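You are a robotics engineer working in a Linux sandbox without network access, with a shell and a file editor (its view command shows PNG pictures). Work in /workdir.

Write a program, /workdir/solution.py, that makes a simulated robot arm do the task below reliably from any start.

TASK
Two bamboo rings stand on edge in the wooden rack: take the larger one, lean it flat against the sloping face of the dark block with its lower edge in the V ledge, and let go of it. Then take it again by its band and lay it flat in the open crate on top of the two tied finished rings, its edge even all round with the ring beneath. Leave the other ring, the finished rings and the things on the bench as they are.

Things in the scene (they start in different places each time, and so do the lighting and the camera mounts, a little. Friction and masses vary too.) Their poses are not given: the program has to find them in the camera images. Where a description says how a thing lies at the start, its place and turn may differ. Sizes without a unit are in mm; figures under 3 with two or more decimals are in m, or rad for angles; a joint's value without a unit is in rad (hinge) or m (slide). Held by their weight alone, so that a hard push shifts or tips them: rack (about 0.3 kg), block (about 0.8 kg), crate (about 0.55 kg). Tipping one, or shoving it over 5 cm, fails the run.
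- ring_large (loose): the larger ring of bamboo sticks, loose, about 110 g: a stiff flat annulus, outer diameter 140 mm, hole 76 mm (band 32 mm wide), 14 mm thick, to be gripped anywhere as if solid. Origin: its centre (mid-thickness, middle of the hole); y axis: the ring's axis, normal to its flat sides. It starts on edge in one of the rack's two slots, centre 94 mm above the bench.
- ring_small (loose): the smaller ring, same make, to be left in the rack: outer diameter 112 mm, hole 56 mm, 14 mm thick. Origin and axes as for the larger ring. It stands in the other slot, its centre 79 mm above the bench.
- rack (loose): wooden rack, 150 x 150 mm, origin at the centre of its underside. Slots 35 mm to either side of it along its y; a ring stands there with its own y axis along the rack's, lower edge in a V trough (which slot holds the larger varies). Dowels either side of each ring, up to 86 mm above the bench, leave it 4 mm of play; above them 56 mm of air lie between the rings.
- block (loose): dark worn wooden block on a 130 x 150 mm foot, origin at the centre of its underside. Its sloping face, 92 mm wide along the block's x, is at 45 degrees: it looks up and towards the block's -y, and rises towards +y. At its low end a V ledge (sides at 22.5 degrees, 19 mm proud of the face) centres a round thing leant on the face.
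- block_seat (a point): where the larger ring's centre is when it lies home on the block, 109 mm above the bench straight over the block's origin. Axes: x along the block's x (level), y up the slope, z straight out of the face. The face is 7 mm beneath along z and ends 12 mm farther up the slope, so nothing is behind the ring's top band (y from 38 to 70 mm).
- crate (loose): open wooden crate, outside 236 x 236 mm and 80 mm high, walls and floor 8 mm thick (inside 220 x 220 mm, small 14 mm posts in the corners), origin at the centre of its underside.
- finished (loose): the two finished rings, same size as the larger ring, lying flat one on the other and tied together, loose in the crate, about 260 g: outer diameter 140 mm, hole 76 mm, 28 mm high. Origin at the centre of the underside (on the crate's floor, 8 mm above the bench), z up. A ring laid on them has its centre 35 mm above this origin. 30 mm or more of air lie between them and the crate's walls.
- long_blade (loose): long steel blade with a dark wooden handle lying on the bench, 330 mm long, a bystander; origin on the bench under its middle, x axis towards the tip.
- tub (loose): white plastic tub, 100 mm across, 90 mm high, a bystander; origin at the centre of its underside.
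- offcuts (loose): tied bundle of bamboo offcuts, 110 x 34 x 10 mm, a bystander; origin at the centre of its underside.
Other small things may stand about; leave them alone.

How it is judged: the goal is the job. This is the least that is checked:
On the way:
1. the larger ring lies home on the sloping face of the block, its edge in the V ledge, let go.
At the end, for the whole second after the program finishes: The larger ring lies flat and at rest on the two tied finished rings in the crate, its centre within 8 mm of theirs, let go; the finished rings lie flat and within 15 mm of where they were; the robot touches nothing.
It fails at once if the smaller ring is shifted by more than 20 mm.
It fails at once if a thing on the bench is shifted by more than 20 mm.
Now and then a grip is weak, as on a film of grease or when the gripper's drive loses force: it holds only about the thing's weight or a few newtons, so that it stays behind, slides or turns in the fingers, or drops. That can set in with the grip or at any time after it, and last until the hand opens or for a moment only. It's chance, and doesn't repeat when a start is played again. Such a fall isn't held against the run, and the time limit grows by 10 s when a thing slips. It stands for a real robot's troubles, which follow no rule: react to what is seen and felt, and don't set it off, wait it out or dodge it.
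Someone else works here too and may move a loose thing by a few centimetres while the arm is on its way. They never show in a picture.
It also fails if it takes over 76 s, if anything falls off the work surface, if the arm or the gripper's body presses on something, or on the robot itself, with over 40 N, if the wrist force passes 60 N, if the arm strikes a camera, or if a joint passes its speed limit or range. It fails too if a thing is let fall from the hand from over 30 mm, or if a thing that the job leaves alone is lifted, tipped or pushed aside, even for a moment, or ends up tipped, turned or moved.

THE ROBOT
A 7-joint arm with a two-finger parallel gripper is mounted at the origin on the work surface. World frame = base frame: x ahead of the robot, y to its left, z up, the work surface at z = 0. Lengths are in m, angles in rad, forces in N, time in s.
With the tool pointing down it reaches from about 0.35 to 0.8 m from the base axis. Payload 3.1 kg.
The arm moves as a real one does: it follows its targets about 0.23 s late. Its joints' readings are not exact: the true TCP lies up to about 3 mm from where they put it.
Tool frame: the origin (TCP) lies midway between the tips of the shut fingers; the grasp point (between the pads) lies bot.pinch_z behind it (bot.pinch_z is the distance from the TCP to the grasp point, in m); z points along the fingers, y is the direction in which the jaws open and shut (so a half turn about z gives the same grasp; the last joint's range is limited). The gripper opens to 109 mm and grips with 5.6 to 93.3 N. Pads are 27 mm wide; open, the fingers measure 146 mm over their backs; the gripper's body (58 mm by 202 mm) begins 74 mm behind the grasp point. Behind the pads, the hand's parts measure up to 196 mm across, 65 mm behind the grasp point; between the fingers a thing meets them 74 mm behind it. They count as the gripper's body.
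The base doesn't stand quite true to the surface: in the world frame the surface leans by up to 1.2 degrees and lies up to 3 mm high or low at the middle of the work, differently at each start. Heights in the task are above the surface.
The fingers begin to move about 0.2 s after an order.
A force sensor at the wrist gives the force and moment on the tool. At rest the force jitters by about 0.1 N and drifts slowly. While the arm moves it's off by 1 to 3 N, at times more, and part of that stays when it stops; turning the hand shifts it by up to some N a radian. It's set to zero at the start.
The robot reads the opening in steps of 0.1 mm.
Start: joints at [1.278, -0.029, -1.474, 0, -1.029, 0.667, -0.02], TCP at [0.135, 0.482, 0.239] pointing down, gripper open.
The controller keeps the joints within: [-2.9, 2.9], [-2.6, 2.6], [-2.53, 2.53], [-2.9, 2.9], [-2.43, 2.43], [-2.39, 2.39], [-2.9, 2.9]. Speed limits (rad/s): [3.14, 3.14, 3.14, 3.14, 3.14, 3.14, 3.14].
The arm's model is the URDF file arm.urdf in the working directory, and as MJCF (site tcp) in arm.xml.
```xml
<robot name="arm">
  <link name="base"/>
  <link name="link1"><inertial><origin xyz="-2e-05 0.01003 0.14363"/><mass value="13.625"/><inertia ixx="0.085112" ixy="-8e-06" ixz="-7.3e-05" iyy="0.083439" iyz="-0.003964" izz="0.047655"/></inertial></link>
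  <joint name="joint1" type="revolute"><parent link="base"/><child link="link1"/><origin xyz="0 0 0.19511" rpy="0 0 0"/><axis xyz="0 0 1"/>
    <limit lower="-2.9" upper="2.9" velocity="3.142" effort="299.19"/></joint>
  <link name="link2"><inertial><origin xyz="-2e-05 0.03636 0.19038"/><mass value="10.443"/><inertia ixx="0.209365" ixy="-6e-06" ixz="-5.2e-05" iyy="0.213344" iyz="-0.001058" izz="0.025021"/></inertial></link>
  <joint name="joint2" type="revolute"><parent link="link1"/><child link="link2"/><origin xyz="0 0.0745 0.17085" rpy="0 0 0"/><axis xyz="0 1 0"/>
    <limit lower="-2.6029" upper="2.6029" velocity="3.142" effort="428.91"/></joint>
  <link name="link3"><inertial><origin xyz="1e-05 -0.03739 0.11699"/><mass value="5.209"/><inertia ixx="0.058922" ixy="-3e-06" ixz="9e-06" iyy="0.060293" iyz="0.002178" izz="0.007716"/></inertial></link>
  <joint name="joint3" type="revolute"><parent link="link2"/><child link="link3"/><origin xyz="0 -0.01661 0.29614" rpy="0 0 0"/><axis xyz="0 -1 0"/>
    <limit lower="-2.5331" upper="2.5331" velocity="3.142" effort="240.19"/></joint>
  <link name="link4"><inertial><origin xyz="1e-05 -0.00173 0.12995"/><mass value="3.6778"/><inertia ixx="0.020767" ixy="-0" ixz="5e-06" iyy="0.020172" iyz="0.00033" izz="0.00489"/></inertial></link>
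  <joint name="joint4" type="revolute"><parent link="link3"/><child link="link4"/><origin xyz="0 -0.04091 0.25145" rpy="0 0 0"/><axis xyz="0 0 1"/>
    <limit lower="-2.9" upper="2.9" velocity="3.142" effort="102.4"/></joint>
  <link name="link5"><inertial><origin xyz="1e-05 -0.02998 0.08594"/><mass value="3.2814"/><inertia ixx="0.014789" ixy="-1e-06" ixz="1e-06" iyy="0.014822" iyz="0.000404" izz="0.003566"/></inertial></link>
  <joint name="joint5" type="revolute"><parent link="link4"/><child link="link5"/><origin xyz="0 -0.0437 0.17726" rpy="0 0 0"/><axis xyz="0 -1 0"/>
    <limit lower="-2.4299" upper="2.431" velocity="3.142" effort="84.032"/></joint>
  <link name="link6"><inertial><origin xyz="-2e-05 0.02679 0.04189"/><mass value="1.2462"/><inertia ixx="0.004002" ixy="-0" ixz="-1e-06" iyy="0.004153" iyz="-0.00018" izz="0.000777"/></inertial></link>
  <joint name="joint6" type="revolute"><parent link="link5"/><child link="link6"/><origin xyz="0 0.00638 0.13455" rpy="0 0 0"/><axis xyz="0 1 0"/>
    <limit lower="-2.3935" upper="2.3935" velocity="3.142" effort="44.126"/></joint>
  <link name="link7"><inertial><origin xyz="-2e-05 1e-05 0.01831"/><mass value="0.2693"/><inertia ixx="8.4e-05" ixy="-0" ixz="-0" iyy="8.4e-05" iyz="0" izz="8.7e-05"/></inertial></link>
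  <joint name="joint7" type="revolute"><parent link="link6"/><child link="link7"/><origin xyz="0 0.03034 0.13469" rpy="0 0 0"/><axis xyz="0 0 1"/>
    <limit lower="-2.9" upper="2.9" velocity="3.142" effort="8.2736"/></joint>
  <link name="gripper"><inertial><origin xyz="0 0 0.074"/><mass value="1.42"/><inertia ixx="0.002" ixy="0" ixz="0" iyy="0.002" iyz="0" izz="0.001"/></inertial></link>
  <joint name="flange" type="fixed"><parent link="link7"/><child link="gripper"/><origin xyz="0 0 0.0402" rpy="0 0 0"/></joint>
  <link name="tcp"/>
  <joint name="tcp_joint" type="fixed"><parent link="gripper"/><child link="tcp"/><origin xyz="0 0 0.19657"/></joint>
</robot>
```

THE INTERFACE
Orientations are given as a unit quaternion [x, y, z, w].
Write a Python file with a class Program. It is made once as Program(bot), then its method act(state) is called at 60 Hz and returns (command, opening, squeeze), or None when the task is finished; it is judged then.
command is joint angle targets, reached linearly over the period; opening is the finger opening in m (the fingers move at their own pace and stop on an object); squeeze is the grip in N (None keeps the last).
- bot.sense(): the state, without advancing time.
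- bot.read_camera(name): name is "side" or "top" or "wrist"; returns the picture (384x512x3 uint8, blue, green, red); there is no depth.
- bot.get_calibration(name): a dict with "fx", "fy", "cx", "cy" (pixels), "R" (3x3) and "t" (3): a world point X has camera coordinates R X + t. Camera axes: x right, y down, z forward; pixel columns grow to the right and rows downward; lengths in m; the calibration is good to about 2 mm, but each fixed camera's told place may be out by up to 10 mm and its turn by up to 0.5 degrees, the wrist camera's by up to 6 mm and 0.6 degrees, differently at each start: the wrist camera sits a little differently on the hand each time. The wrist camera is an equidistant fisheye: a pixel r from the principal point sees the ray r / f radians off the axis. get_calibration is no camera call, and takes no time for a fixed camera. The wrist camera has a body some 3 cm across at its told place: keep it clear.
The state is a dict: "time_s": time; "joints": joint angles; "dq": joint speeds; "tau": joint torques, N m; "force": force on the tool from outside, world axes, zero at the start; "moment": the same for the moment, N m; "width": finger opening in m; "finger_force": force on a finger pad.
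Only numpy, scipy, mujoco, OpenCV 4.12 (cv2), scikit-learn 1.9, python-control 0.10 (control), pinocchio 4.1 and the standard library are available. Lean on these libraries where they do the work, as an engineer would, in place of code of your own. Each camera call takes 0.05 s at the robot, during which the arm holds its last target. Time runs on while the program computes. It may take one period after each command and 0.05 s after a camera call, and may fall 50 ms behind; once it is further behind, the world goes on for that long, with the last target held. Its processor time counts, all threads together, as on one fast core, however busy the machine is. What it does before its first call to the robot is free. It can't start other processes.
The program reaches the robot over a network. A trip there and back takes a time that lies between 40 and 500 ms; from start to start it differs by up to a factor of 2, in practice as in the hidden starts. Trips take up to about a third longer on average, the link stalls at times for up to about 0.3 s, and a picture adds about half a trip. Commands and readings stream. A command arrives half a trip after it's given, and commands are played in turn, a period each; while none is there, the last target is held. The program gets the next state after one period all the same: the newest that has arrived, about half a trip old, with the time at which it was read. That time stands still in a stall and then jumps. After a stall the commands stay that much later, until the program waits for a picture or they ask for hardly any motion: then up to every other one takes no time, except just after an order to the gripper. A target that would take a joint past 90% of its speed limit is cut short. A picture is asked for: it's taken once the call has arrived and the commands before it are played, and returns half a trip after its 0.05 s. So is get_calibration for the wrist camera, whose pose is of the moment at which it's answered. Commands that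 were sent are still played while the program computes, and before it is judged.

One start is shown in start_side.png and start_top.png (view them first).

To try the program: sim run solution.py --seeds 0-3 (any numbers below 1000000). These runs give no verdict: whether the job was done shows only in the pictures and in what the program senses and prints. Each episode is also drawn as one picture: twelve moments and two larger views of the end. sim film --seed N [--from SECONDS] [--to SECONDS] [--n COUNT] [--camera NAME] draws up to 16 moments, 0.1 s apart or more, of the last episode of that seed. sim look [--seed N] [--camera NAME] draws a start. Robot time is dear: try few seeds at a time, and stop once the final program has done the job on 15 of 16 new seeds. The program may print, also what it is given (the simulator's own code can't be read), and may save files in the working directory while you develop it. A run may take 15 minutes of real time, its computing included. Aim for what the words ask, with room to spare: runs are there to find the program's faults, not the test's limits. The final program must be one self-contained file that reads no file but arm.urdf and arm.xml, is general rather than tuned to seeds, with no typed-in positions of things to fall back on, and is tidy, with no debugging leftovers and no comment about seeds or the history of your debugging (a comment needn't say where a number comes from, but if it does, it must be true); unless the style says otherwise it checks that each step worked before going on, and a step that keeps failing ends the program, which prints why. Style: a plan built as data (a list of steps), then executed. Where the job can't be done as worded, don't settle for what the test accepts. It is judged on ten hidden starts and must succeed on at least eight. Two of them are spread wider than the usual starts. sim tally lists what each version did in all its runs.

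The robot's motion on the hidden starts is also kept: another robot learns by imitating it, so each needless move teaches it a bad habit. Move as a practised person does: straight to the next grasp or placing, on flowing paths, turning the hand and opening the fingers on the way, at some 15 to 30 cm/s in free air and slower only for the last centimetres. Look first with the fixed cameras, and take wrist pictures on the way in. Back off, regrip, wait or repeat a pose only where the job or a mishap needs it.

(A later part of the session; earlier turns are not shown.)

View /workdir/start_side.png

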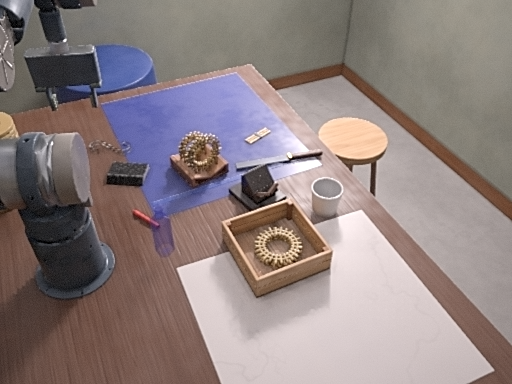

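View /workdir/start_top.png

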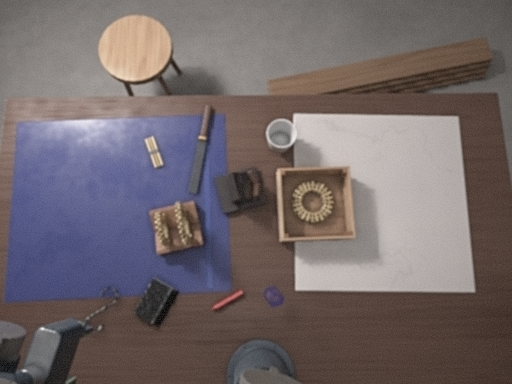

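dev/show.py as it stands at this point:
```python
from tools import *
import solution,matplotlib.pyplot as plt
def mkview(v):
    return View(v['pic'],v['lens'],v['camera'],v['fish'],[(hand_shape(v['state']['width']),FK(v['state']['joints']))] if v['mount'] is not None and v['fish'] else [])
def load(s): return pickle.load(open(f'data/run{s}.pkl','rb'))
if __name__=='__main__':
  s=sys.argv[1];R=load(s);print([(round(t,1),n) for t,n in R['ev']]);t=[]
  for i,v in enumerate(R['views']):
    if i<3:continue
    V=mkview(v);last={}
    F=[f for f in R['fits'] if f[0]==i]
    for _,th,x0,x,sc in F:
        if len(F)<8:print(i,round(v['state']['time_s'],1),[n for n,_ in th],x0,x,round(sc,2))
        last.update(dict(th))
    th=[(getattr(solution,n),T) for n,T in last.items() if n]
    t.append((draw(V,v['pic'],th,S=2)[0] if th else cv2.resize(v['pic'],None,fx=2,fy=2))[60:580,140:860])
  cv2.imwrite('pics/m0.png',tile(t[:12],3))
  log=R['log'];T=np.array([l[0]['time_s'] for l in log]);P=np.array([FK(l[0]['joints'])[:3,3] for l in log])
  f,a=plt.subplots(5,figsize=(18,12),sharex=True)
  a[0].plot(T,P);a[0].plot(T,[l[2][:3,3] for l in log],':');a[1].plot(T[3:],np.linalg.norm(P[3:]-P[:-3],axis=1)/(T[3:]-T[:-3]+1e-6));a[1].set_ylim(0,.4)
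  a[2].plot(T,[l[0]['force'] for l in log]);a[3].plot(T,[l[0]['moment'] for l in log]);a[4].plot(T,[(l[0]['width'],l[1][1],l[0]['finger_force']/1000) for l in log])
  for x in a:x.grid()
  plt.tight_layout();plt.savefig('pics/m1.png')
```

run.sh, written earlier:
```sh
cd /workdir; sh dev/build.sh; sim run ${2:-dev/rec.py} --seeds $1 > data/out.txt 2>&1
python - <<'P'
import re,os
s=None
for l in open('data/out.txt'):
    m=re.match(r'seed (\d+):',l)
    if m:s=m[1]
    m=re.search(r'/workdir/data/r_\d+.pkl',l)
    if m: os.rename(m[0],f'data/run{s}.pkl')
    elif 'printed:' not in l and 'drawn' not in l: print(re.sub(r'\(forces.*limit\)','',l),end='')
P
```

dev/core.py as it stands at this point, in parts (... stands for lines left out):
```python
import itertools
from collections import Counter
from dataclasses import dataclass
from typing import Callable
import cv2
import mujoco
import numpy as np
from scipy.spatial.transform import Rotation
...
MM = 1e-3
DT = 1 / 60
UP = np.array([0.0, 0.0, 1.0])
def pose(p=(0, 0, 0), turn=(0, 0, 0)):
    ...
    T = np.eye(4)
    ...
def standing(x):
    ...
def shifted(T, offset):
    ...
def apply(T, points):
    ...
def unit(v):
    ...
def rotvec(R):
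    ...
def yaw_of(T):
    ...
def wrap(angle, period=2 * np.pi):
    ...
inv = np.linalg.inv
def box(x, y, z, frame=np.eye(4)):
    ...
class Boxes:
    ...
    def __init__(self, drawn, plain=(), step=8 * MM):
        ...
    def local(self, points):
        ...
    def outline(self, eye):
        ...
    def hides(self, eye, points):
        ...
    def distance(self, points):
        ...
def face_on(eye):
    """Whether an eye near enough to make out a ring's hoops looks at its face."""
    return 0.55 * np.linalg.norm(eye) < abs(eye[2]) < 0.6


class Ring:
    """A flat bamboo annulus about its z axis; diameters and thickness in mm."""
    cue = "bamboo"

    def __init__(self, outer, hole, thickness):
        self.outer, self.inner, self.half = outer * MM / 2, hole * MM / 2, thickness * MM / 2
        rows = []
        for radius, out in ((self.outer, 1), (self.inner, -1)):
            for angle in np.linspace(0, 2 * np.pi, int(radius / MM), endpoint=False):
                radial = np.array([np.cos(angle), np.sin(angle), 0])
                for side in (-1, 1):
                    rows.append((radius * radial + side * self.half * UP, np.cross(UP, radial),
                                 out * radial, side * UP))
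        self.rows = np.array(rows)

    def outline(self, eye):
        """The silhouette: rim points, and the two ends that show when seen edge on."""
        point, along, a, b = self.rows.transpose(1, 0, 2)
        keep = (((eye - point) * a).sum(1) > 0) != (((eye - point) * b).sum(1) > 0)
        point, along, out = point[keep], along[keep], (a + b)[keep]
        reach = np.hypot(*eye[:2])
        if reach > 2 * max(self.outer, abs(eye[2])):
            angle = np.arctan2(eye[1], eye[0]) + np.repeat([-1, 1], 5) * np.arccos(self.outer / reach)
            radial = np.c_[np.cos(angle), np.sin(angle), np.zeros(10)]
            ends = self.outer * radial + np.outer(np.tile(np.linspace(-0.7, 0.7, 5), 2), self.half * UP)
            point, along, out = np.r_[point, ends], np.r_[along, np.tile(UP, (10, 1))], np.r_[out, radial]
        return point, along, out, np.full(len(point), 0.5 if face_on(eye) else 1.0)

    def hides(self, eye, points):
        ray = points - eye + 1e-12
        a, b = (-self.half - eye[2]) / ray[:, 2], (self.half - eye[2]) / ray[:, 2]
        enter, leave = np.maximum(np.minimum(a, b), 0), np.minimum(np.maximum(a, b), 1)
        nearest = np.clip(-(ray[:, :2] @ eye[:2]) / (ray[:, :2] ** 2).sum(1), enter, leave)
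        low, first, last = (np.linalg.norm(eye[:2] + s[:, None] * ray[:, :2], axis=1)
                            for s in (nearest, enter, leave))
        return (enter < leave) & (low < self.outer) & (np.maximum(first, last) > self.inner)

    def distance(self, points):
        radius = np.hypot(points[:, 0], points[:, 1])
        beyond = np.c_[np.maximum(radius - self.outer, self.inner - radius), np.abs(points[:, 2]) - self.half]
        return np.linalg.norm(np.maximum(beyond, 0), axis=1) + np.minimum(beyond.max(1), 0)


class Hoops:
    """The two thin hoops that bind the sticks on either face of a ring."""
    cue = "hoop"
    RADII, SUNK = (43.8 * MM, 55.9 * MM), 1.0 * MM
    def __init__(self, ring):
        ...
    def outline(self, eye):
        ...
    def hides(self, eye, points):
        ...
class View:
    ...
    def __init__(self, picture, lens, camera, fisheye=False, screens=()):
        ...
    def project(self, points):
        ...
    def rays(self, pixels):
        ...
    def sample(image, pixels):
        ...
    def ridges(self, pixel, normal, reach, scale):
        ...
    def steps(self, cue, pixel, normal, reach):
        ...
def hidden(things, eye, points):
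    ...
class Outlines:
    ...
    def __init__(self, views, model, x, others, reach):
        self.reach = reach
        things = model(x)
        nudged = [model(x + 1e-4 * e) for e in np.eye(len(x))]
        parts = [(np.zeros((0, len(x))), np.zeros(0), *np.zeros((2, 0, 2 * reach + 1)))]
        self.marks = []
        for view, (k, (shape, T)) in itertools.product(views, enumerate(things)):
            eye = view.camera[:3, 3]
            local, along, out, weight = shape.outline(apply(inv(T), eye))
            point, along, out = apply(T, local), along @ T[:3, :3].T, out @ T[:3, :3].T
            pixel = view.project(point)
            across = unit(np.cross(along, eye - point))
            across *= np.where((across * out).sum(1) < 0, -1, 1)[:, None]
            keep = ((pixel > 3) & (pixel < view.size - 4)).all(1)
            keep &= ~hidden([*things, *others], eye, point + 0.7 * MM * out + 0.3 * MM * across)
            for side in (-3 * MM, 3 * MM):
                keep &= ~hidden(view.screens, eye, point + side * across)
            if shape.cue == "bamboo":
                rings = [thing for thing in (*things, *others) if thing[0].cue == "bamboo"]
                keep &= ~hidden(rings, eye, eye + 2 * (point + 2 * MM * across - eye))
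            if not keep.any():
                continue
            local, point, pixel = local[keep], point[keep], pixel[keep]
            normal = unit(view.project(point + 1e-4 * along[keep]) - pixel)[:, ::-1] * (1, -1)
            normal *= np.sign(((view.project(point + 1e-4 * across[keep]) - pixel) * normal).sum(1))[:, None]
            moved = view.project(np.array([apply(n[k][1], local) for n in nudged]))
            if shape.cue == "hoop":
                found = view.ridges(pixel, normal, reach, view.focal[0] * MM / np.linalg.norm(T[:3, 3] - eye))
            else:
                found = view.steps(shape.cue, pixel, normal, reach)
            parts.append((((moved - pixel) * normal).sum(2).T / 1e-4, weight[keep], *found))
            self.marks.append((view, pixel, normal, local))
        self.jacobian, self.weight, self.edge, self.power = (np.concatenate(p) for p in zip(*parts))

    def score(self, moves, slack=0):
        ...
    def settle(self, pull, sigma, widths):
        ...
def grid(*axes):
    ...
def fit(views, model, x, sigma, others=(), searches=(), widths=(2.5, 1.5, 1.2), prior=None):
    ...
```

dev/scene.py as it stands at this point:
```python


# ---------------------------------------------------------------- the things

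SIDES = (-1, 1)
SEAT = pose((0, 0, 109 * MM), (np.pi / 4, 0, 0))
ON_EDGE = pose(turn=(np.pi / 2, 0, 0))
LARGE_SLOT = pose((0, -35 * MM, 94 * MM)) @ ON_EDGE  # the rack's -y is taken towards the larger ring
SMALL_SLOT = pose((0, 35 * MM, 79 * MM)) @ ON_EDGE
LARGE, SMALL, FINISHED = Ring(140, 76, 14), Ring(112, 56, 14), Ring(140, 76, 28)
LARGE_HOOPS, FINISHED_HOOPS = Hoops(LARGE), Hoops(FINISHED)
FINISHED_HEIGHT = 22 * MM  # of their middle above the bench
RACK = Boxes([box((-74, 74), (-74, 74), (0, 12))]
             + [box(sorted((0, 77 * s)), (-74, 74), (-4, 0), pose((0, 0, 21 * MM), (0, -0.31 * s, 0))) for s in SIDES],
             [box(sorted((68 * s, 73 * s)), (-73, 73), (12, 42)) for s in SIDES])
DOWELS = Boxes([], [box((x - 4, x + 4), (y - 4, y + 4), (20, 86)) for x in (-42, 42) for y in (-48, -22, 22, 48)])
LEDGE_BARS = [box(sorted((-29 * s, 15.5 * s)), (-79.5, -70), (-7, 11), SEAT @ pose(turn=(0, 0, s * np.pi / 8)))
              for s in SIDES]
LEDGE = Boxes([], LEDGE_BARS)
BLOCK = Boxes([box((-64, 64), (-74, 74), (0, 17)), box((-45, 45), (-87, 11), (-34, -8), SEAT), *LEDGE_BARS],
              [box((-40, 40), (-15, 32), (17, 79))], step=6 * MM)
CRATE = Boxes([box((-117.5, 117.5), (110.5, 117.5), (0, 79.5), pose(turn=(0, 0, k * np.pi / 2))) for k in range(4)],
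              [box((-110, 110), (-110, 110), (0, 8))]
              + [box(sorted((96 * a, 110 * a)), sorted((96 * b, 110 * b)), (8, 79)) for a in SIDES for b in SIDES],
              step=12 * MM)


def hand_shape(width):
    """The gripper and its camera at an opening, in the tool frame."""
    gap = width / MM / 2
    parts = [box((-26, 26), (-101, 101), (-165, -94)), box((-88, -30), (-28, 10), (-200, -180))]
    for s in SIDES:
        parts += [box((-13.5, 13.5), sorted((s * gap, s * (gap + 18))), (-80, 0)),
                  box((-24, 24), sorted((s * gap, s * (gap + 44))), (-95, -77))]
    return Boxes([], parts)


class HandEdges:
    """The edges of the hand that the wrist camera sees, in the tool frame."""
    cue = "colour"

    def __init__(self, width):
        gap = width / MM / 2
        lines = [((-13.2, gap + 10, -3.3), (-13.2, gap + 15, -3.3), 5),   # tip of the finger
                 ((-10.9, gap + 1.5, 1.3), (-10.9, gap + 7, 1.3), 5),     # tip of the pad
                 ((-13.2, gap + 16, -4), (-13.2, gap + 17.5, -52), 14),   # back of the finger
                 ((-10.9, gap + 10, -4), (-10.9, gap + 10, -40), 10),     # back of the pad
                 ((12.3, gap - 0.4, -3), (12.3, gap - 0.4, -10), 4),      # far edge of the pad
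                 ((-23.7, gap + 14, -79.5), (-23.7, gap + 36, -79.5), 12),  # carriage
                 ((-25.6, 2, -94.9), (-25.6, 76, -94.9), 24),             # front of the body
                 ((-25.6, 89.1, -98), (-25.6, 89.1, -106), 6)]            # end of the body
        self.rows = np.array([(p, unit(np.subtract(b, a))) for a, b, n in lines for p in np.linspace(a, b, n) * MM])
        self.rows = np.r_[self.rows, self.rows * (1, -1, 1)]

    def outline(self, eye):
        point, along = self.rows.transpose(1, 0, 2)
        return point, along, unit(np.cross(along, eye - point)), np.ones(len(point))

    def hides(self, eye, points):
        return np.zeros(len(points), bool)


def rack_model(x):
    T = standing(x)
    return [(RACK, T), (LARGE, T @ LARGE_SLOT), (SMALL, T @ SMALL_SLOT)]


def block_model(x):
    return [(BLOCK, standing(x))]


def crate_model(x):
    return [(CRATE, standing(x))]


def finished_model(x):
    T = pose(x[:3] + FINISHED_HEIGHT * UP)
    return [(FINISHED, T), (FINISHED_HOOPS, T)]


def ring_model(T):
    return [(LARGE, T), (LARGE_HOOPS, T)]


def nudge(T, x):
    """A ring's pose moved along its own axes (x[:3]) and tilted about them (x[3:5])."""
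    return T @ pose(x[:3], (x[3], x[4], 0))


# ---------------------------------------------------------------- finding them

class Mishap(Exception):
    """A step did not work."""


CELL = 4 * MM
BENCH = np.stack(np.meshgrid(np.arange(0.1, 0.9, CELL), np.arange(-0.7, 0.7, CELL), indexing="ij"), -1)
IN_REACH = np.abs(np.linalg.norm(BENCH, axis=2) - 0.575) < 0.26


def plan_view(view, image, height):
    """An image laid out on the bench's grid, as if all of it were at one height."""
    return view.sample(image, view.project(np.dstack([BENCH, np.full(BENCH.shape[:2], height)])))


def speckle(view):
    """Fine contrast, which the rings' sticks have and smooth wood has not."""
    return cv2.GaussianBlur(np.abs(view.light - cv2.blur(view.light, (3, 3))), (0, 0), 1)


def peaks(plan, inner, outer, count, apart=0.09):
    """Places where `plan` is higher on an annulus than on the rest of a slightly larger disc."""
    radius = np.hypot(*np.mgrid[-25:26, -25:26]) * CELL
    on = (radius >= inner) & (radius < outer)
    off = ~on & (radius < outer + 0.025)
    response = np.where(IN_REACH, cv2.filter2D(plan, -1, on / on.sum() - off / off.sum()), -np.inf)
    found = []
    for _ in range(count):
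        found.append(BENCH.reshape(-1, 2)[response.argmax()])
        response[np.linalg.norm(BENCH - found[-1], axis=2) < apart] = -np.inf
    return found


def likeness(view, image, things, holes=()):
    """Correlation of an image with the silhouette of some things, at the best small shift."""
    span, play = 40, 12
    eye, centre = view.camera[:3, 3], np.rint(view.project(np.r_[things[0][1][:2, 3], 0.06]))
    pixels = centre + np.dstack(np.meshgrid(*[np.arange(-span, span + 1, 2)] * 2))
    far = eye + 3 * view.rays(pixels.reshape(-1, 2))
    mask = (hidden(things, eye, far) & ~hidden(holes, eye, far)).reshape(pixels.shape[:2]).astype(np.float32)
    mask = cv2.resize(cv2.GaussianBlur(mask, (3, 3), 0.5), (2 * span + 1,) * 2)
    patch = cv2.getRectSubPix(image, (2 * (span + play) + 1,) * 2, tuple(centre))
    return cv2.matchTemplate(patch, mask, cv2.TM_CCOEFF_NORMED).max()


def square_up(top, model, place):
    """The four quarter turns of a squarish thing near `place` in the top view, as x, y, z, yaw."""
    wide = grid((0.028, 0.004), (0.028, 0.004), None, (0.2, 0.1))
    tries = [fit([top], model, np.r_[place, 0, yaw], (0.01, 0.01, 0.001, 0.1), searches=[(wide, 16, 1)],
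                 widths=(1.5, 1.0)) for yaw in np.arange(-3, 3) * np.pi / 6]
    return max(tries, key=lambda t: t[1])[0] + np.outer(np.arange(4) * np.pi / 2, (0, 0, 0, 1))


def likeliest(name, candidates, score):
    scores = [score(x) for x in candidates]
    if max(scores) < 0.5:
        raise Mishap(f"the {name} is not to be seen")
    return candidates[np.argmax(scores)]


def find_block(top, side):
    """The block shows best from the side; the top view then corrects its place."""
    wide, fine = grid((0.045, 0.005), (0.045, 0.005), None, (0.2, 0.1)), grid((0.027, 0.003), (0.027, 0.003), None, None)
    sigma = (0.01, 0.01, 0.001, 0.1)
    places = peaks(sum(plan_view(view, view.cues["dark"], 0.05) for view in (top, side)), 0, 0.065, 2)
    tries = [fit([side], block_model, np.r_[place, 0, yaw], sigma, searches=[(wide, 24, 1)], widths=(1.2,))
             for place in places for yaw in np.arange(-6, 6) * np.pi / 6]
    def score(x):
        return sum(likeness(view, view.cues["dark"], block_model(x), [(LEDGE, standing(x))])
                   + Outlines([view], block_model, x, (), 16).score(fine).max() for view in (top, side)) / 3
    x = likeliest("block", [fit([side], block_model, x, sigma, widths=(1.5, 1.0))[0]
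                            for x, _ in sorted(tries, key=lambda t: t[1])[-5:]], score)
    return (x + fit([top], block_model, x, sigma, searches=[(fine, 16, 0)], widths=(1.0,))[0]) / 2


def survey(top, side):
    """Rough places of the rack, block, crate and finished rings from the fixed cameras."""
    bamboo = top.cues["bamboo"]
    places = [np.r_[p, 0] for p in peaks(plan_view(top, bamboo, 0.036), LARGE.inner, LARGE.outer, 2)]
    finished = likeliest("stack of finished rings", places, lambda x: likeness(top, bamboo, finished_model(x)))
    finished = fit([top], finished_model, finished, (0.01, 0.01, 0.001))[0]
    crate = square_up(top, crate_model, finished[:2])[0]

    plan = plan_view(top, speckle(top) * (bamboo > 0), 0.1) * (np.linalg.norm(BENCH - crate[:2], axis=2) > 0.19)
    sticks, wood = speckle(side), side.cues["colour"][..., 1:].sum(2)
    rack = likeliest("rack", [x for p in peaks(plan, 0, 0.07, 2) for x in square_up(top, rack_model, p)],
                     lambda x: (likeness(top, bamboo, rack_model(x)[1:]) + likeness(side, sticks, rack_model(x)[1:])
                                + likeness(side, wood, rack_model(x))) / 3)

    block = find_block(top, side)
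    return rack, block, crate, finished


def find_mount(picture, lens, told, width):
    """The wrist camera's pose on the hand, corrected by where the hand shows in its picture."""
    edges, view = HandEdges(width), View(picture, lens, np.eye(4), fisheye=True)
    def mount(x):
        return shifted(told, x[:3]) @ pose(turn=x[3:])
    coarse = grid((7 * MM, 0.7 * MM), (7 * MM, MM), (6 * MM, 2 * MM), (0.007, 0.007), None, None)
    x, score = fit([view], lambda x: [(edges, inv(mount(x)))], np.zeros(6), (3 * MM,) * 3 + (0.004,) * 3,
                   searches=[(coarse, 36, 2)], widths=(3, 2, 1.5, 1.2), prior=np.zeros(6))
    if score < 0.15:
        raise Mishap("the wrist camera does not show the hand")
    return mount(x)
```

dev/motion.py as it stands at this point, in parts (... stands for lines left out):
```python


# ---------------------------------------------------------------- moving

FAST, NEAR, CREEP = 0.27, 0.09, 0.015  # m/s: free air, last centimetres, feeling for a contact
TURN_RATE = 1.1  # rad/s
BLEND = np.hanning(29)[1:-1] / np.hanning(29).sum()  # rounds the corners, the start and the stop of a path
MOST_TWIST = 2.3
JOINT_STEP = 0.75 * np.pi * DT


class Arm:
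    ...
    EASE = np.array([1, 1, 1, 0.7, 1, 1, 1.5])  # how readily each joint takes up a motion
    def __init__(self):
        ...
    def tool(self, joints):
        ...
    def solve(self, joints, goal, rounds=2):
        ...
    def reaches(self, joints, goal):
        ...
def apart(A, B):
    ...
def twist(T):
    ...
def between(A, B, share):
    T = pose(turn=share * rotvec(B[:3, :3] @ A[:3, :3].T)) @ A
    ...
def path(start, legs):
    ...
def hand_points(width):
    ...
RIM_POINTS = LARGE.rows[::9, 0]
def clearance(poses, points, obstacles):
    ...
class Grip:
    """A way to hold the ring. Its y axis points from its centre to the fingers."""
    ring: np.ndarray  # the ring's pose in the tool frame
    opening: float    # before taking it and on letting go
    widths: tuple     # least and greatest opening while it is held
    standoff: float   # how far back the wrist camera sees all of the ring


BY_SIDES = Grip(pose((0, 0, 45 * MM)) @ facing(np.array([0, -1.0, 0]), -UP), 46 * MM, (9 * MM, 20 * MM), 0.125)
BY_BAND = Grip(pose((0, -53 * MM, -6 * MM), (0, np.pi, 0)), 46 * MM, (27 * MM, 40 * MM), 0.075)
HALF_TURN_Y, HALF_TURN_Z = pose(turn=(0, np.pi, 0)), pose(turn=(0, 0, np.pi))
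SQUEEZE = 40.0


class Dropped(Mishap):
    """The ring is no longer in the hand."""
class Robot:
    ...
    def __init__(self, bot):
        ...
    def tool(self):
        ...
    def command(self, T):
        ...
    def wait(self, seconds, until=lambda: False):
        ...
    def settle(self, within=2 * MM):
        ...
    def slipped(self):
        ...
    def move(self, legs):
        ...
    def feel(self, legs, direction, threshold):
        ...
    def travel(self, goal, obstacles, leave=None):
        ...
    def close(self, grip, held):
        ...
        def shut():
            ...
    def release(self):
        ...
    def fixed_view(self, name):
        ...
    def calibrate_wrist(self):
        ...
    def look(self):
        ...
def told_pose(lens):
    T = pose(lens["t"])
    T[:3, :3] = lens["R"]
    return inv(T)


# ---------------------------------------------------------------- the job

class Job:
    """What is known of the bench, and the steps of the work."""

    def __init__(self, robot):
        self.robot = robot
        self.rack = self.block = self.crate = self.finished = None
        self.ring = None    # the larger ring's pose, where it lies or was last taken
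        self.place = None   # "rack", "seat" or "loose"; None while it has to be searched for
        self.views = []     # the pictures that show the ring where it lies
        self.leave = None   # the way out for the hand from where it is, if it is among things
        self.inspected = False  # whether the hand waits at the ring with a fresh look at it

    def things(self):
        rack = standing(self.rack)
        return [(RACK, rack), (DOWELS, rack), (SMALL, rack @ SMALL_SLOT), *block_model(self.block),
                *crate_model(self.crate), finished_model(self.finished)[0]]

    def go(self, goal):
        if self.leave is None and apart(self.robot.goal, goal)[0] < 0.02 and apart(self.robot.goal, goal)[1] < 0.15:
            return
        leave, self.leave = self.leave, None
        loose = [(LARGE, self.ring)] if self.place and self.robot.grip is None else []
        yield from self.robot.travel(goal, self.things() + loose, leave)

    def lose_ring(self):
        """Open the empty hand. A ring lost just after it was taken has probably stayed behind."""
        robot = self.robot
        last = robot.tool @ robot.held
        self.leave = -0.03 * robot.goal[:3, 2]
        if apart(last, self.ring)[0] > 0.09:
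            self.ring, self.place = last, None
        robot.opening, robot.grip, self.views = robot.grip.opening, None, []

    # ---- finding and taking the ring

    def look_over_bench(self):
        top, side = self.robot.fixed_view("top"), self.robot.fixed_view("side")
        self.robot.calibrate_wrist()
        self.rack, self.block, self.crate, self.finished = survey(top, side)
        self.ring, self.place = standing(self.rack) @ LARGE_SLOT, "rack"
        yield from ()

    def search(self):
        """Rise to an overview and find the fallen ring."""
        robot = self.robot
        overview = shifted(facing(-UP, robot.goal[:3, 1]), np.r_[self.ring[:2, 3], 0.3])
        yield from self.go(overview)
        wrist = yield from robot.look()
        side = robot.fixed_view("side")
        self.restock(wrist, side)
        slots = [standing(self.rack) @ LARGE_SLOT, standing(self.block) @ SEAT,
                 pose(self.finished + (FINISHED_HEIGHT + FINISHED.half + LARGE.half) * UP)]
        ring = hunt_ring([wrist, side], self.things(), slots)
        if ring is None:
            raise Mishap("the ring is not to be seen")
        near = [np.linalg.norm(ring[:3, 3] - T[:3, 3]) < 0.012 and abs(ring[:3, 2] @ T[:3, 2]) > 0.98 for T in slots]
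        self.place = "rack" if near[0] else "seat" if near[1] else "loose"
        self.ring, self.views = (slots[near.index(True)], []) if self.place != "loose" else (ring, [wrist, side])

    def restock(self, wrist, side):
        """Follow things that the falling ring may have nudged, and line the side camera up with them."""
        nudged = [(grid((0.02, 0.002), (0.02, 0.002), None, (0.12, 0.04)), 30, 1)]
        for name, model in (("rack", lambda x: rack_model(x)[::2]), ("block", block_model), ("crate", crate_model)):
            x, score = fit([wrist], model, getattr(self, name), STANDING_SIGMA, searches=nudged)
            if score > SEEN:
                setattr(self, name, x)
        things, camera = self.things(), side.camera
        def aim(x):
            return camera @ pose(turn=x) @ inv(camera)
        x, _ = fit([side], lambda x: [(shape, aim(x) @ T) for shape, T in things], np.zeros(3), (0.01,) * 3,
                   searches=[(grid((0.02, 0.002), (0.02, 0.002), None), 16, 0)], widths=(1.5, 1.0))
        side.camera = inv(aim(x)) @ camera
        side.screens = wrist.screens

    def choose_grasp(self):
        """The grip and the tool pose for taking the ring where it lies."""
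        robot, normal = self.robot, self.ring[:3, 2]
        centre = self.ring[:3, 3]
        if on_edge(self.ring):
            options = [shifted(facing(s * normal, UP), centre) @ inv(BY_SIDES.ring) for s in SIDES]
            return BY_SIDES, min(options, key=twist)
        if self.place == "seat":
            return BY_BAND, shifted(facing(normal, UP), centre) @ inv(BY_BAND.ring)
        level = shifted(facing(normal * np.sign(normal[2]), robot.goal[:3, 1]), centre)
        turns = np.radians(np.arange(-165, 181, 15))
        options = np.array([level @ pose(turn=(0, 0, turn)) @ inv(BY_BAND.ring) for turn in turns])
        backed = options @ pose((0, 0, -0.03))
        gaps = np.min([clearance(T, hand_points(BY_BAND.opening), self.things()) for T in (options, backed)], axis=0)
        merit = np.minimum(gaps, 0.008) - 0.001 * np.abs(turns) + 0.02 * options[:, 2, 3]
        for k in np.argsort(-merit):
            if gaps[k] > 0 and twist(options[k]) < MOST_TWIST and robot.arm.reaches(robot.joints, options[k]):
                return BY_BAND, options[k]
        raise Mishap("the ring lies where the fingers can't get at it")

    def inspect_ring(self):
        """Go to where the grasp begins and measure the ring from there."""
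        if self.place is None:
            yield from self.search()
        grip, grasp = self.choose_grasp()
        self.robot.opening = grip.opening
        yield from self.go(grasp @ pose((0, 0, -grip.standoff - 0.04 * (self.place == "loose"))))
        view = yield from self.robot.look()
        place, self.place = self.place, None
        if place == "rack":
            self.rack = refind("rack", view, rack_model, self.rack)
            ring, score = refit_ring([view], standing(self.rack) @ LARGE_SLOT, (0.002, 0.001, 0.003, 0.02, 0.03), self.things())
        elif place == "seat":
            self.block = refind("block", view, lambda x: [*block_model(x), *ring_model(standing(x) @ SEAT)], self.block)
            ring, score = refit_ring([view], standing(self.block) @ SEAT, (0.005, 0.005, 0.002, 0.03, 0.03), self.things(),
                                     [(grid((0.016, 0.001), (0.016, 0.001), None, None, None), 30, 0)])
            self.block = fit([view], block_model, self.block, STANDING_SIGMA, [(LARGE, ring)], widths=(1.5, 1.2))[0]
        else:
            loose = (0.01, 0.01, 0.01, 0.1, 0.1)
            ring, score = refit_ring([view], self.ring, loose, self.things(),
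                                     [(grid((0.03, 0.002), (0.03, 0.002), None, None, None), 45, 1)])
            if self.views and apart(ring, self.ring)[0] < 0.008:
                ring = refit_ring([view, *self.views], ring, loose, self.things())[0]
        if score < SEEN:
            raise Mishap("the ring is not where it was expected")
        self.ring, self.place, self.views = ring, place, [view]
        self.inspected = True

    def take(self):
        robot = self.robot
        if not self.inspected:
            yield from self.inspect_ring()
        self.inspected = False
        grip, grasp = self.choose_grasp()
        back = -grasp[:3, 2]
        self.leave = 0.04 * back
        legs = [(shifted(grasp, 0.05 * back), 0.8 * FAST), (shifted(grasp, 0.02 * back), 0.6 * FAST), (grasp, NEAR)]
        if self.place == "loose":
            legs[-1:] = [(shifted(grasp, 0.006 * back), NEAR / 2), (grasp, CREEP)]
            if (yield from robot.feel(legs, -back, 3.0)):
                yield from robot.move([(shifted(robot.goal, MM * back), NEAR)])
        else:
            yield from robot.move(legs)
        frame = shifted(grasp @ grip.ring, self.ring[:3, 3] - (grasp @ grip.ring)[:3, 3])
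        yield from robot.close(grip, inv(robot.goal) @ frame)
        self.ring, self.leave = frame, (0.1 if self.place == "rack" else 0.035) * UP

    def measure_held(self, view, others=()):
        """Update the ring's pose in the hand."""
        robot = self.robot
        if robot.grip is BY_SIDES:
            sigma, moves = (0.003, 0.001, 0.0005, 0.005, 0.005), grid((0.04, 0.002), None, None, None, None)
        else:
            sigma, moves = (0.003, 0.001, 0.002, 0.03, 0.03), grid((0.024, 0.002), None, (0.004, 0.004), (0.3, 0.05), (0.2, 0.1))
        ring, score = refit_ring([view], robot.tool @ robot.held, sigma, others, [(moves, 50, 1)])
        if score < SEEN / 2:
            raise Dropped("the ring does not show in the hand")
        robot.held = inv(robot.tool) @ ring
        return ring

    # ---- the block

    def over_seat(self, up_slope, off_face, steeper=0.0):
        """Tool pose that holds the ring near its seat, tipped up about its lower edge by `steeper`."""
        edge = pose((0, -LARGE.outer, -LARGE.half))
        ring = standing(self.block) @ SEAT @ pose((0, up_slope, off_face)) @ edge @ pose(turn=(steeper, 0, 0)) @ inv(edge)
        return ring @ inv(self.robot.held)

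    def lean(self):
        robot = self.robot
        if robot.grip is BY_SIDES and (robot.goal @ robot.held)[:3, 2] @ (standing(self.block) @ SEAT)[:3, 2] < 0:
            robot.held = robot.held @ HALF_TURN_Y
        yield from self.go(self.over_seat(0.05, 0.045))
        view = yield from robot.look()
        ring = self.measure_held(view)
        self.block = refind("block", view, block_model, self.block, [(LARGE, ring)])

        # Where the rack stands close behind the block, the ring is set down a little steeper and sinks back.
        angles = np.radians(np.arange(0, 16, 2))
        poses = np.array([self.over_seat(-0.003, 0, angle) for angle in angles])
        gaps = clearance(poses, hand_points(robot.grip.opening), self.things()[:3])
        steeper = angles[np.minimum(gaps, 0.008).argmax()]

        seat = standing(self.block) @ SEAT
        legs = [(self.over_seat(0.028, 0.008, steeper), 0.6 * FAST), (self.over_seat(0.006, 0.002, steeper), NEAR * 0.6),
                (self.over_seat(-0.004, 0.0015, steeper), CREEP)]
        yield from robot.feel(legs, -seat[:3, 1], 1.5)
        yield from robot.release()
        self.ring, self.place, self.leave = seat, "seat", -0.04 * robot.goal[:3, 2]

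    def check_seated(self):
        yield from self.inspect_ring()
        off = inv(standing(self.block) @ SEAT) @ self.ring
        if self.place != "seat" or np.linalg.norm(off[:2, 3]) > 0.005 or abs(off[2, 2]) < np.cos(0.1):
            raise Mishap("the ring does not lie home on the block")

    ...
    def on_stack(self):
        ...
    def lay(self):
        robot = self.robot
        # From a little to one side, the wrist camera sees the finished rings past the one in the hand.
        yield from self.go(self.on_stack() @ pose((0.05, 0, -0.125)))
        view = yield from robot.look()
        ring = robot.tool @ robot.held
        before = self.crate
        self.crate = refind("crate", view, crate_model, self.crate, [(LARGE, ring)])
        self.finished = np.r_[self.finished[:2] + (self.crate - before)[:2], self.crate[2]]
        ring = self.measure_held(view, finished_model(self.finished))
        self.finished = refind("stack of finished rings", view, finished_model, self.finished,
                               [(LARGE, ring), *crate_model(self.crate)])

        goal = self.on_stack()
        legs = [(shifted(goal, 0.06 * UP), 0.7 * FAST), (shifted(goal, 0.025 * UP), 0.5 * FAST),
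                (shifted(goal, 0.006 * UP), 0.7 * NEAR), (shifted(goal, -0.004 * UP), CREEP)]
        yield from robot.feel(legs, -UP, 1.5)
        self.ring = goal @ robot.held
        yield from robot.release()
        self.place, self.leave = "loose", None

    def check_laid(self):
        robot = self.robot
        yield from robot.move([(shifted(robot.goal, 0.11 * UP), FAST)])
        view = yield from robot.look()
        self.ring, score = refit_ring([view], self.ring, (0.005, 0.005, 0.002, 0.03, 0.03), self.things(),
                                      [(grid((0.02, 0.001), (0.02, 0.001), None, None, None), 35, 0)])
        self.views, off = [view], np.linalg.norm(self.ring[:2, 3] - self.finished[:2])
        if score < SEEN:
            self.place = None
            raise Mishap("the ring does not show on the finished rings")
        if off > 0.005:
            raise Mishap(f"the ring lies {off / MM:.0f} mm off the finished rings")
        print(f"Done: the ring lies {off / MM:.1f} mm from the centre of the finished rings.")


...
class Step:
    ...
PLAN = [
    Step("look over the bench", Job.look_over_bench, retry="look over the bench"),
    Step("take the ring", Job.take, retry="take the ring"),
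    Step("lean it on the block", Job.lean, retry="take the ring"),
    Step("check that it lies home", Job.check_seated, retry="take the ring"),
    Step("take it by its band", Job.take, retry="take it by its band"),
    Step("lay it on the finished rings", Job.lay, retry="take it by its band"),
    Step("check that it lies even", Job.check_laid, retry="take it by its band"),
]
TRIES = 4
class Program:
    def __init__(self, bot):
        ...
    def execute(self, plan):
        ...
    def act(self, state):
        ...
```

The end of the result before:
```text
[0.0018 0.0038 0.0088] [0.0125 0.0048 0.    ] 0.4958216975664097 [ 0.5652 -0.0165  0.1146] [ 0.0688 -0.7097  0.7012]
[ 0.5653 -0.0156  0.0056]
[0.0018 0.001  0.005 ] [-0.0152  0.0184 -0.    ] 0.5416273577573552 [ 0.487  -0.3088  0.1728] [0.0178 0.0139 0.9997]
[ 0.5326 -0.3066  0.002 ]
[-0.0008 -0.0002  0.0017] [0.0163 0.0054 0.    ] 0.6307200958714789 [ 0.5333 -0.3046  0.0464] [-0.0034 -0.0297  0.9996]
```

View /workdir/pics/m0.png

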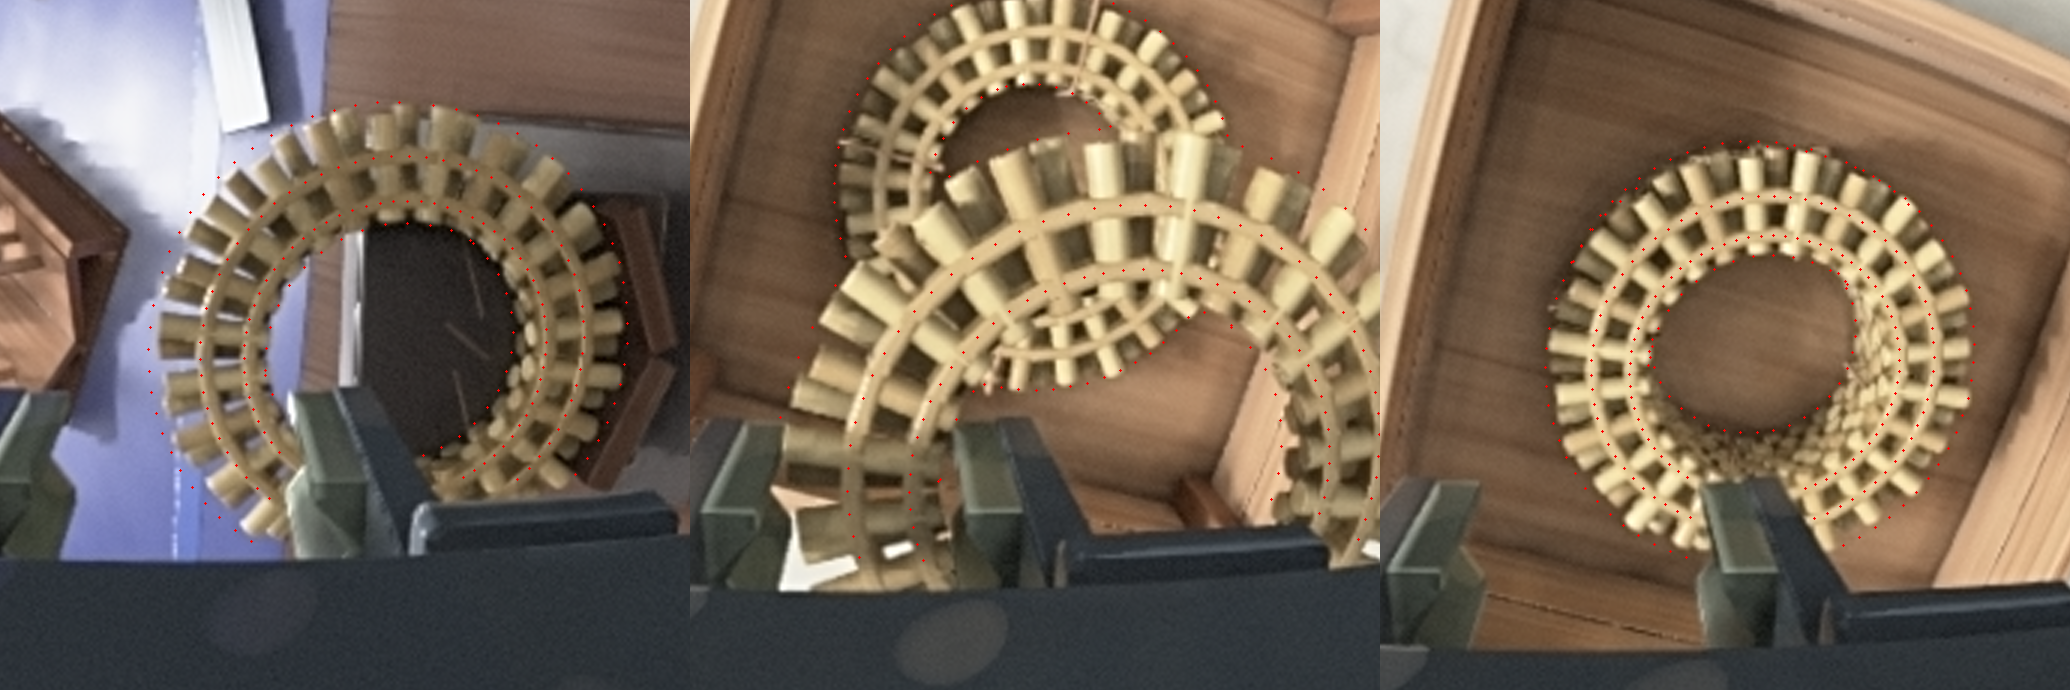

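```bash
cd /workdir; python - <<'E'
def sub(f,*pairs):
    s=open(f).read()
    for a,b in pairs:
        assert a in s,a
        s=s.replace(a,b)
    open(f,'w').write(s)
def cut(f,a,b,new):
    s=open(f).read();i=s.index(a);j=s.index(b,i);open(f,'w').write(s[:i]+new+s[j:])
open('dev/ed.py','w').write('''def sub(f,*pairs):
    s=open(f).read()
    for a,b in pairs:
        assert a in s,a
        s=s.replace(a,b)
    open(f,'w').write(s)
def cut(f,a,b,new):
    s=open(f).read();i=s.index(a);j=s.index(b,i);open(f,'w').write(s[:i]+new+s[j:])
''')
sub('dev/core.py',("((self.outer, 1), (self.inner, -1))","((self.outer - self.RAGGED, 1), (self.inner, -1))"),("ends = self.outer * radial","ends = (self.outer - self.RAGGED) * radial"),
 ('    cue = "bamboo"\n','    cue = "bamboo"\n    RAGGED = 1.2 * MM  # the sticks end this much short of the outer diameter, on average\n'),
 ("point + 0.7 * MM * out + 0.3 * MM * across)","point + shape.proud * out + 0.3 * MM * across)"),
 ('    cue = "colour"\n','    cue, proud = "colour", 0.7 * MM\n'),('    cue = "bamboo"\n','    cue, proud = "bamboo", 1.5 * MM\n'),('    cue = "hoop"\n','    cue, proud = "hoop", 2 * MM\n'),("3 * face,","face,"),
 ("point + 2 * MM * across - eye","point + 3 * MM * across - eye"))
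sub('dev/scene.py',('    cue = "colour"\n','    cue, proud = "colour", 0.0\n'))
sub('dev/motion.py',("pose((0, -53 * MM, -6 * MM), (0, np.pi, 0)), 46 * MM","pose((0, -54 * MM, -5.5 * MM), (0, np.pi, 0)), 44 * MM"),("46 * MM, (9","44 * MM, (9"),("TURN_RATE = 1.1","TURN_RATE = 1.3"))
cut('dev/motion.py','            self.block = refind("block", view, lambda','        else:\n            loose','''            def seated(x):
                return [*block_model(x), *ring_model(standing(x) @ SEAT)]
            self.block = refind("block", view, seated, self.block)
            ring, score = refit_ring([view], standing(self.block) @ SEAT, (0.005, 0.005, 0.005, 0.05, 0.05), self.things(),
                                     [(grid((0.016, 0.002), (0.016, 0.002), (0.008, 0.004), (0.2, 0.1), None), 30, 1)])
            self.block = fit([view], block_model, self.block, (0.01, 0.01, 0.0003, 0.1), [(LARGE, ring)])[0]
''')
cut('dev/motion.py','        if self.place == "loose":\n            legs','        frame =','''        if self.place == "loose":
            legs[-1:] = [(shifted(grasp, 0.006 * back), NEAR / 2), (grasp, CREEP)]
        if (yield from robot.feel(legs, -back, 3.0)):
            if apart(robot.goal, grasp)[0] > 0.008:
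                raise Mishap("the fingers met something on the way to the ring")
            yield from robot.move([(shifted(robot.goal, MM * back), NEAR)])
''')
cut('dev/motion.py','    def measure_held','    # ---- the block','''    def measure_held(self, view, others=()):
        """Follow the ring's pose in the hand, where it may have slid or swung about the fingers."""
        robot = self.robot
        ring = robot.tool @ robot.held
        if robot.grip is BY_SIDES:
            seen, score = refit_ring([view], ring, (0.003, 0.0005, 0.0005, 0.005, 0.005), others,
                                     [(grid((0.04, 0.002), None, None, None, None), 60, 1)])
            # Edge on, only one ragged end shows: that tells a slip, but no finer place than was known.
            if score > SEEN and apart(seen, ring)[0] > 0.004:
                ring = seen
        else:
            pinch = pose((0, 0.054, 0))
            near = [(grid((0.012, 0.002), (0.004, 0.002), (0.008, 0.004), (0.1, 0.1), (0.2, 0.1)), 40, 1)]
            fits = []
            for droop, roll in ((0, 0), (0.25, 0), (0.5, 0), (0, 0.4), (0, -0.4), (0.75, 0)):
                start = ring @ pinch @ pose(turn=(droop, roll, 0)) @ inv(pinch)
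                fits.append(refit_ring([view], start, (0.003, 0.003, 0.004, 0.05, 0.05), others, near))
                if fits[-1][1] > 2 * SEEN:
                    break
            ring = max([(ring, SEEN), *fits], key=lambda f: f[1])[0]
        robot.held = inv(robot.tool) @ ring
        return ring

    def set_down(self, legs, direction, early):
        """Feel along the legs for the ring's support and let go there; it must not come `early` by more than this."""
        robot = self.robot
        touched = yield from robot.feel(legs, direction, 1.5)
        if touched and apart(robot.goal, legs[-1][0])[0] > early:
            self.leave = 0.03 * UP
            raise Mishap("the ring met something on its way down")
        self.ring = robot.goal @ robot.held
        yield from robot.release()

''')
sub('dev/motion.py',("(self.over_seat(-0.004, 0.0015, steeper), CREEP)","(self.over_seat(-0.008, 0.0015, steeper), CREEP)"),
("""        yield from robot.feel(legs, -seat[:3, 1], 1.5)
        yield from robot.release()
""","""        yield from self.set_down(legs, -seat[:3, 1], 0.034)
"""),
("(shifted(goal, -0.004 * UP), CREEP)","(shifted(goal, -0.008 * UP), CREEP)"),
("""        yield from robot.feel(legs, -UP, 1.5)
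        self.ring = goal @ robot.held
        yield from robot.release()
""","""        yield from self.set_down(legs, -UP, 0.028)
"""),
("(0.005, 0.005, 0.002, 0.03, 0.03), self.things(),\n                                      [(grid((0.02, 0.001), (0.02, 0.001), None, None, None), 35, 0)]","(0.005, 0.005, 0.005, 0.05, 0.05), self.things(),\n                                      [(grid((0.02, 0.002), (0.02, 0.002), (0.008, 0.004), None, None), 35, 1)]"),
("np.cos(0.1)","np.cos(0.12)"),
('''        if self.place != "seat" or np''','''        print('seat',off[:3,3]*1e3,rotvec(off[:3,:3]))
        if self.place != "seat" or np'''))
E
sh dev/run.sh 1-4; for s in 1 2 3 4; do python dev/show.py $s; cp pics/m0.png pics/v$s.png; cp pics/m1.png pics/f$s.png; done
```

```text
seed 1: ran (23.83 s, 0.94 s of it while the program computed)
  peaks : {'wrist_N': 12.04, 'joint_speed': 0.4}
    seat [ 0.73507551  0.31534128 -0.84674789] [-0.00051367  0.02397588 -0.0044976 ]
    Done: the ring lies 0.8 mm from the centre of the finished rings.
seed 2: ran (36.28 s, 2.87 s of it while the program computed)
  peaks : {'wrist_N': 27.05, 'joint_speed': 0.41}; upsets: ['block was moved 19 mm at 9.1 s']
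    12.8 s, check that it lies home: the ring is not where it was expected.
    seat [ 0.56450338  0.50424077 -1.25222975] [-0.01128815 -0.00467831 -0.00511617]
    Done: the ring lies 1.1 mm from the centre of the finished rings.
seed 3: ran (22.46 s, 0.85 s of it while the program computed)
  peaks : {'wrist_N': 20.38, 'joint_speed': 0.4}; upsets: ['block was moved 25 mm at 7.4 s']
    seat [-0.92984453  0.44300199 -1.53632281] [-0.01167494 -0.00189177  0.00404181]
    Done: the ring lies 1.0 mm from the centre of the finished rings.
seed 4: ran (8.52 s, 2.58 s of it while the program computed)
  peaks : {'wrist_N': 1.49, 'joint_speed': 0.17}
    3.4 s, take the ring: the rack is not where it was.
    4.4 s, take the ring: the ring is not to be seen.
    5.4 s, take the ring: the ring is not to be seen.
    6.3 s, take the ring: the ring is not to be seen.
    Giving up: 'take the ring' has failed 4 times.
4 run
[(0.0, 'look over the bench'), (0.4, 'take the ring'), (6.1, 'lean it on the block'), (11.8, 'check that it lies home'), (14.1, 'take it by its band'), (16.1, 'lay it on the finished rings'), (21.1, 'check that it lies even')]
3 3.9 ['RACK', 'LARGE', 'SMALL'] [0.5928 0.3722 0.0001 3.2004] [ 0.6014  0.3625 -0.0001  3.1803] 0.49
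3 3.9 ['LARGE', 'LARGE_HOOPS'] [0. 0. 0. 0. 0.] [-0.0006 -0.0001 -0.0005  0.0019  0.0037] 0.35
4 9.0 ['LARGE', 'LARGE_HOOPS'] [0. 0. 0. 0. 0.] [ 0.0017  0.     -0.0003  0.0015  0.0012] 0.37
4 9.0 ['BLOCK'] [ 0.6002  0.0291 -0.0001 -0.1323] [ 0.6088  0.0331  0.0066 -0.0871] 0.42
5 14.1 ['BLOCK', 'LARGE', 'LARGE_HOOPS'] [ 0.6088  0.0331  0.0066 -0.0871] [ 0.6086  0.0291  0.0031 -0.1147] 0.5
5 14.1 ['LARGE', 'LARGE_HOOPS'] [0. 0. 0. 0. 0.] [-0.0001 -0.0001 -0.0004 -0.0006  0.0285] 0.55
5 14.1 ['BLOCK'] [ 0.6086  0.0291  0.0031 -0.1147] [ 0.6077  0.0286  0.0031 -0.1083] 0.39
6 18.7 ['CRATE'] [ 0.5862 -0.3734 -0.0002 -1.45  ] [ 0.5944 -0.388   0.0039 -1.4644] 0.41
6 18.7 ['LARGE', 'LARGE_HOOPS'] [0. 0. 0. 0. 0.] [ 0.0004  0.002   0.0001 -0.005   0.0043] 0.52
6 18.7 ['FINISHED', 'FINISHED_HOOPS'] [ 0.5847 -0.3844  0.0039] [ 0.5907 -0.3837  0.0042] 0.59
7 22.4 ['LARGE', 'LARGE_HOOPS'] [0. 0. 0. 0. 0.] [ 0.0005 -0.0001  0.0002 -0.0026  0.0028] 0.57
[(0.0, 'look over the bench'), (0.4, 'take the ring'), (6.1, 'lean it on the block'), (10.4, 'check that it lies home'), (12.8, 'take the ring'), (21.2, 'lean it on the block'), (25.6, 'check that it lies home'), (26.8, 'take it by its band'), (28.8, 'lay it on the finished rings'), (33.5, 'check that it lies even')]
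3 3.9 ['RACK', 'LARGE', 'SMALL'] [0.5909 0.2918 0.0001 3.1052] [0.5827 0.2901 0.0087 3.1119] 0.43
3 3.9 ['LARGE', 'LARGE_HOOPS'] [0. 0. 0. 0. 0.] [-0.0005 -0.     -0.0025  0.0166  0.0054] 0.31
4 8.5 ['LARGE', 'LARGE_HOOPS'] [0. 0. 0. 0. 0.] [-0.0019  0.      0.0001 -0.0008  0.0001] 0.31
4 8.5 ['BLOCK'] [ 0.5173  0.1029 -0.     -0.0449] [ 0.5076  0.0965  0.004  -0.0424] 0.47
5 12.8 ['BLOCK', 'LARGE', 'LARGE_HOOPS'] [ 0.5076  0.0965  0.004  -0.0424] [ 0.5256  0.0834  0.0026 -0.0757] 0.18
5 12.8 ['LARGE', 'LARGE_HOOPS'] [0. 0. 0. 0. 0.] [ 0.0002 -0.0101  0.0111 -0.0576  0.0125] 0.13
5 12.8 ['BLOCK'] [ 0.5256  0.0834  0.0026 -0.0757] [ 0.5232  0.0842  0.0026 -0.0468] 0.45
8 18.2 ['LARGE', 'LARGE_HOOPS'] [0. 0. 0. 0. 0.] [-0.0027  0.0011 -0.004   0.0291  0.0154] 0.61
8 18.2 ['LARGE', 'LARGE_HOOPS'] [0. 0. 0. 0. 0.] [ 0.0001 -0.0001 -0.0003 -0.007   0.0066] 0.48
9 23.4 ['LARGE', 'LARGE_HOOPS'] [0. 0. 0. 0. 0.] [ 0.0002  0.002   0.0042  0.0045 -0.0084] 0.45
9 23.4 ['BLOCK'] [ 0.5249  0.0856  0.005  -0.0363] [ 0.523   0.0835  0.0037 -0.0397] 0.48
10 26.8 ['BLOCK', 'LARGE', 'LARGE_HOOPS'] [ 0.523   0.0835  0.0037 -0.0397] [ 0.5225  0.0797  0.0041 -0.0461] 0.49
10 26.8 ['LARGE', 'LARGE_HOOPS'] [0. 0. 0. 0. 0.] [-0.     -0.     -0.0008 -0.0113  0.0004] 0.49
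10 26.8 ['BLOCK'] [ 0.5225  0.0797  0.0041 -0.0461] [ 0.5219  0.0791  0.0041 -0.0389] 0.46
11 30.9 ['CRATE'] [ 0.5718 -0.1836  0.003  -1.4766] [ 0.5726 -0.1841  0.0015 -1.4736] 0.45
11 30.9 ['LARGE', 'LARGE_HOOPS'] [0. 0. 0. 0. 0.] [-0.0003  0.0015 -0.0006  0.0077  0.004 ] 0.58
11 30.9 ['FINISHED', 'FINISHED_HOOPS'] [ 0.573  -0.1881  0.0015] [ 0.5681 -0.1869 -0.0006] 0.56
12 34.9 ['LARGE', 'LARGE_HOOPS'] [0. 0. 0. 0. 0.] [ 0.0005 -0.0006  0.0007  0.01   -0.0075] 0.6
[(0.0, 'look over the bench'), (0.4, 'take the ring'), (5.4, 'lean it on the block'), (10.6, 'check that it lies home'), (13.0, 'take it by its band'), (15.0, 'lay it on the finished rings'), (19.8, 'check that it lies even')]
3 3.1 ['RACK', 'LARGE', 'SMALL'] [0.4097 0.373  0.0001 3.4864] [0.4102 0.3836 0.0034 3.4925] 0.45
3 3.1 ['LARGE', 'LARGE_HOOPS'] [0. 0. 0. 0. 0.] [-0.0003 -0.0002  0.0002 -0.0014 -0.0016] 0.3
4 8.3 ['LARGE', 'LARGE_HOOPS'] [0. 0. 0. 0. 0.] [-0.0021  0.      0.0003 -0.0004 -0.0008] 0.49
4 8.3 ['BLOCK'] [ 0.5831  0.1129 -0.0002  0.1025] [0.5712 0.148  0.0028 0.1159] 0.47
5 13.0 ['BLOCK', 'LARGE', 'LARGE_HOOPS'] [0.5712 0.148  0.0028 0.1159] [0.5685 0.1396 0.0018 0.1375] 0.54
5 13.0 ['LARGE', 'LARGE_HOOPS'] [0. 0. 0. 0. 0.] [-0.0003 -0.0001 -0.001  -0.0117 -0.0059] 0.56
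5 13.0 ['BLOCK'] [0.5685 0.1396 0.0018 0.1375] [0.5692 0.1389 0.0018 0.1318] 0.48
6 17.4 ['CRATE'] [ 0.6096 -0.2261 -0.     -1.4009] [ 0.6102 -0.2198  0.003  -1.438 ] 0.48
6 17.4 ['LARGE', 'LARGE_HOOPS'] [0. 0. 0. 0. 0.] [-0.0006  0.0017  0.0001  0.0098 -0.0017] 0.56
6 17.4 ['FINISHED', 'FINISHED_HOOPS'] [ 0.6126 -0.217   0.003 ] [ 0.6143 -0.2145 -0.0011] 0.55
7 21.1 ['LARGE', 'LARGE_HOOPS'] [0. 0. 0. 0. 0.] [ 0.0006 -0.0002  0.0008  0.0118 -0.018 ] 0.62
[(0.0, 'look over the bench'), (0.3, 'take the ring'), (3.4, 'take the ring'), (4.4, 'take the ring'), (5.4, 'take the ring')]
3 3.4 ['RACK', 'LARGE', 'SMALL'] [ 0.4826  0.3592 -0.      0.0754] [ 0.4206  0.2972 -0.009  -0.2246] 0.0
```

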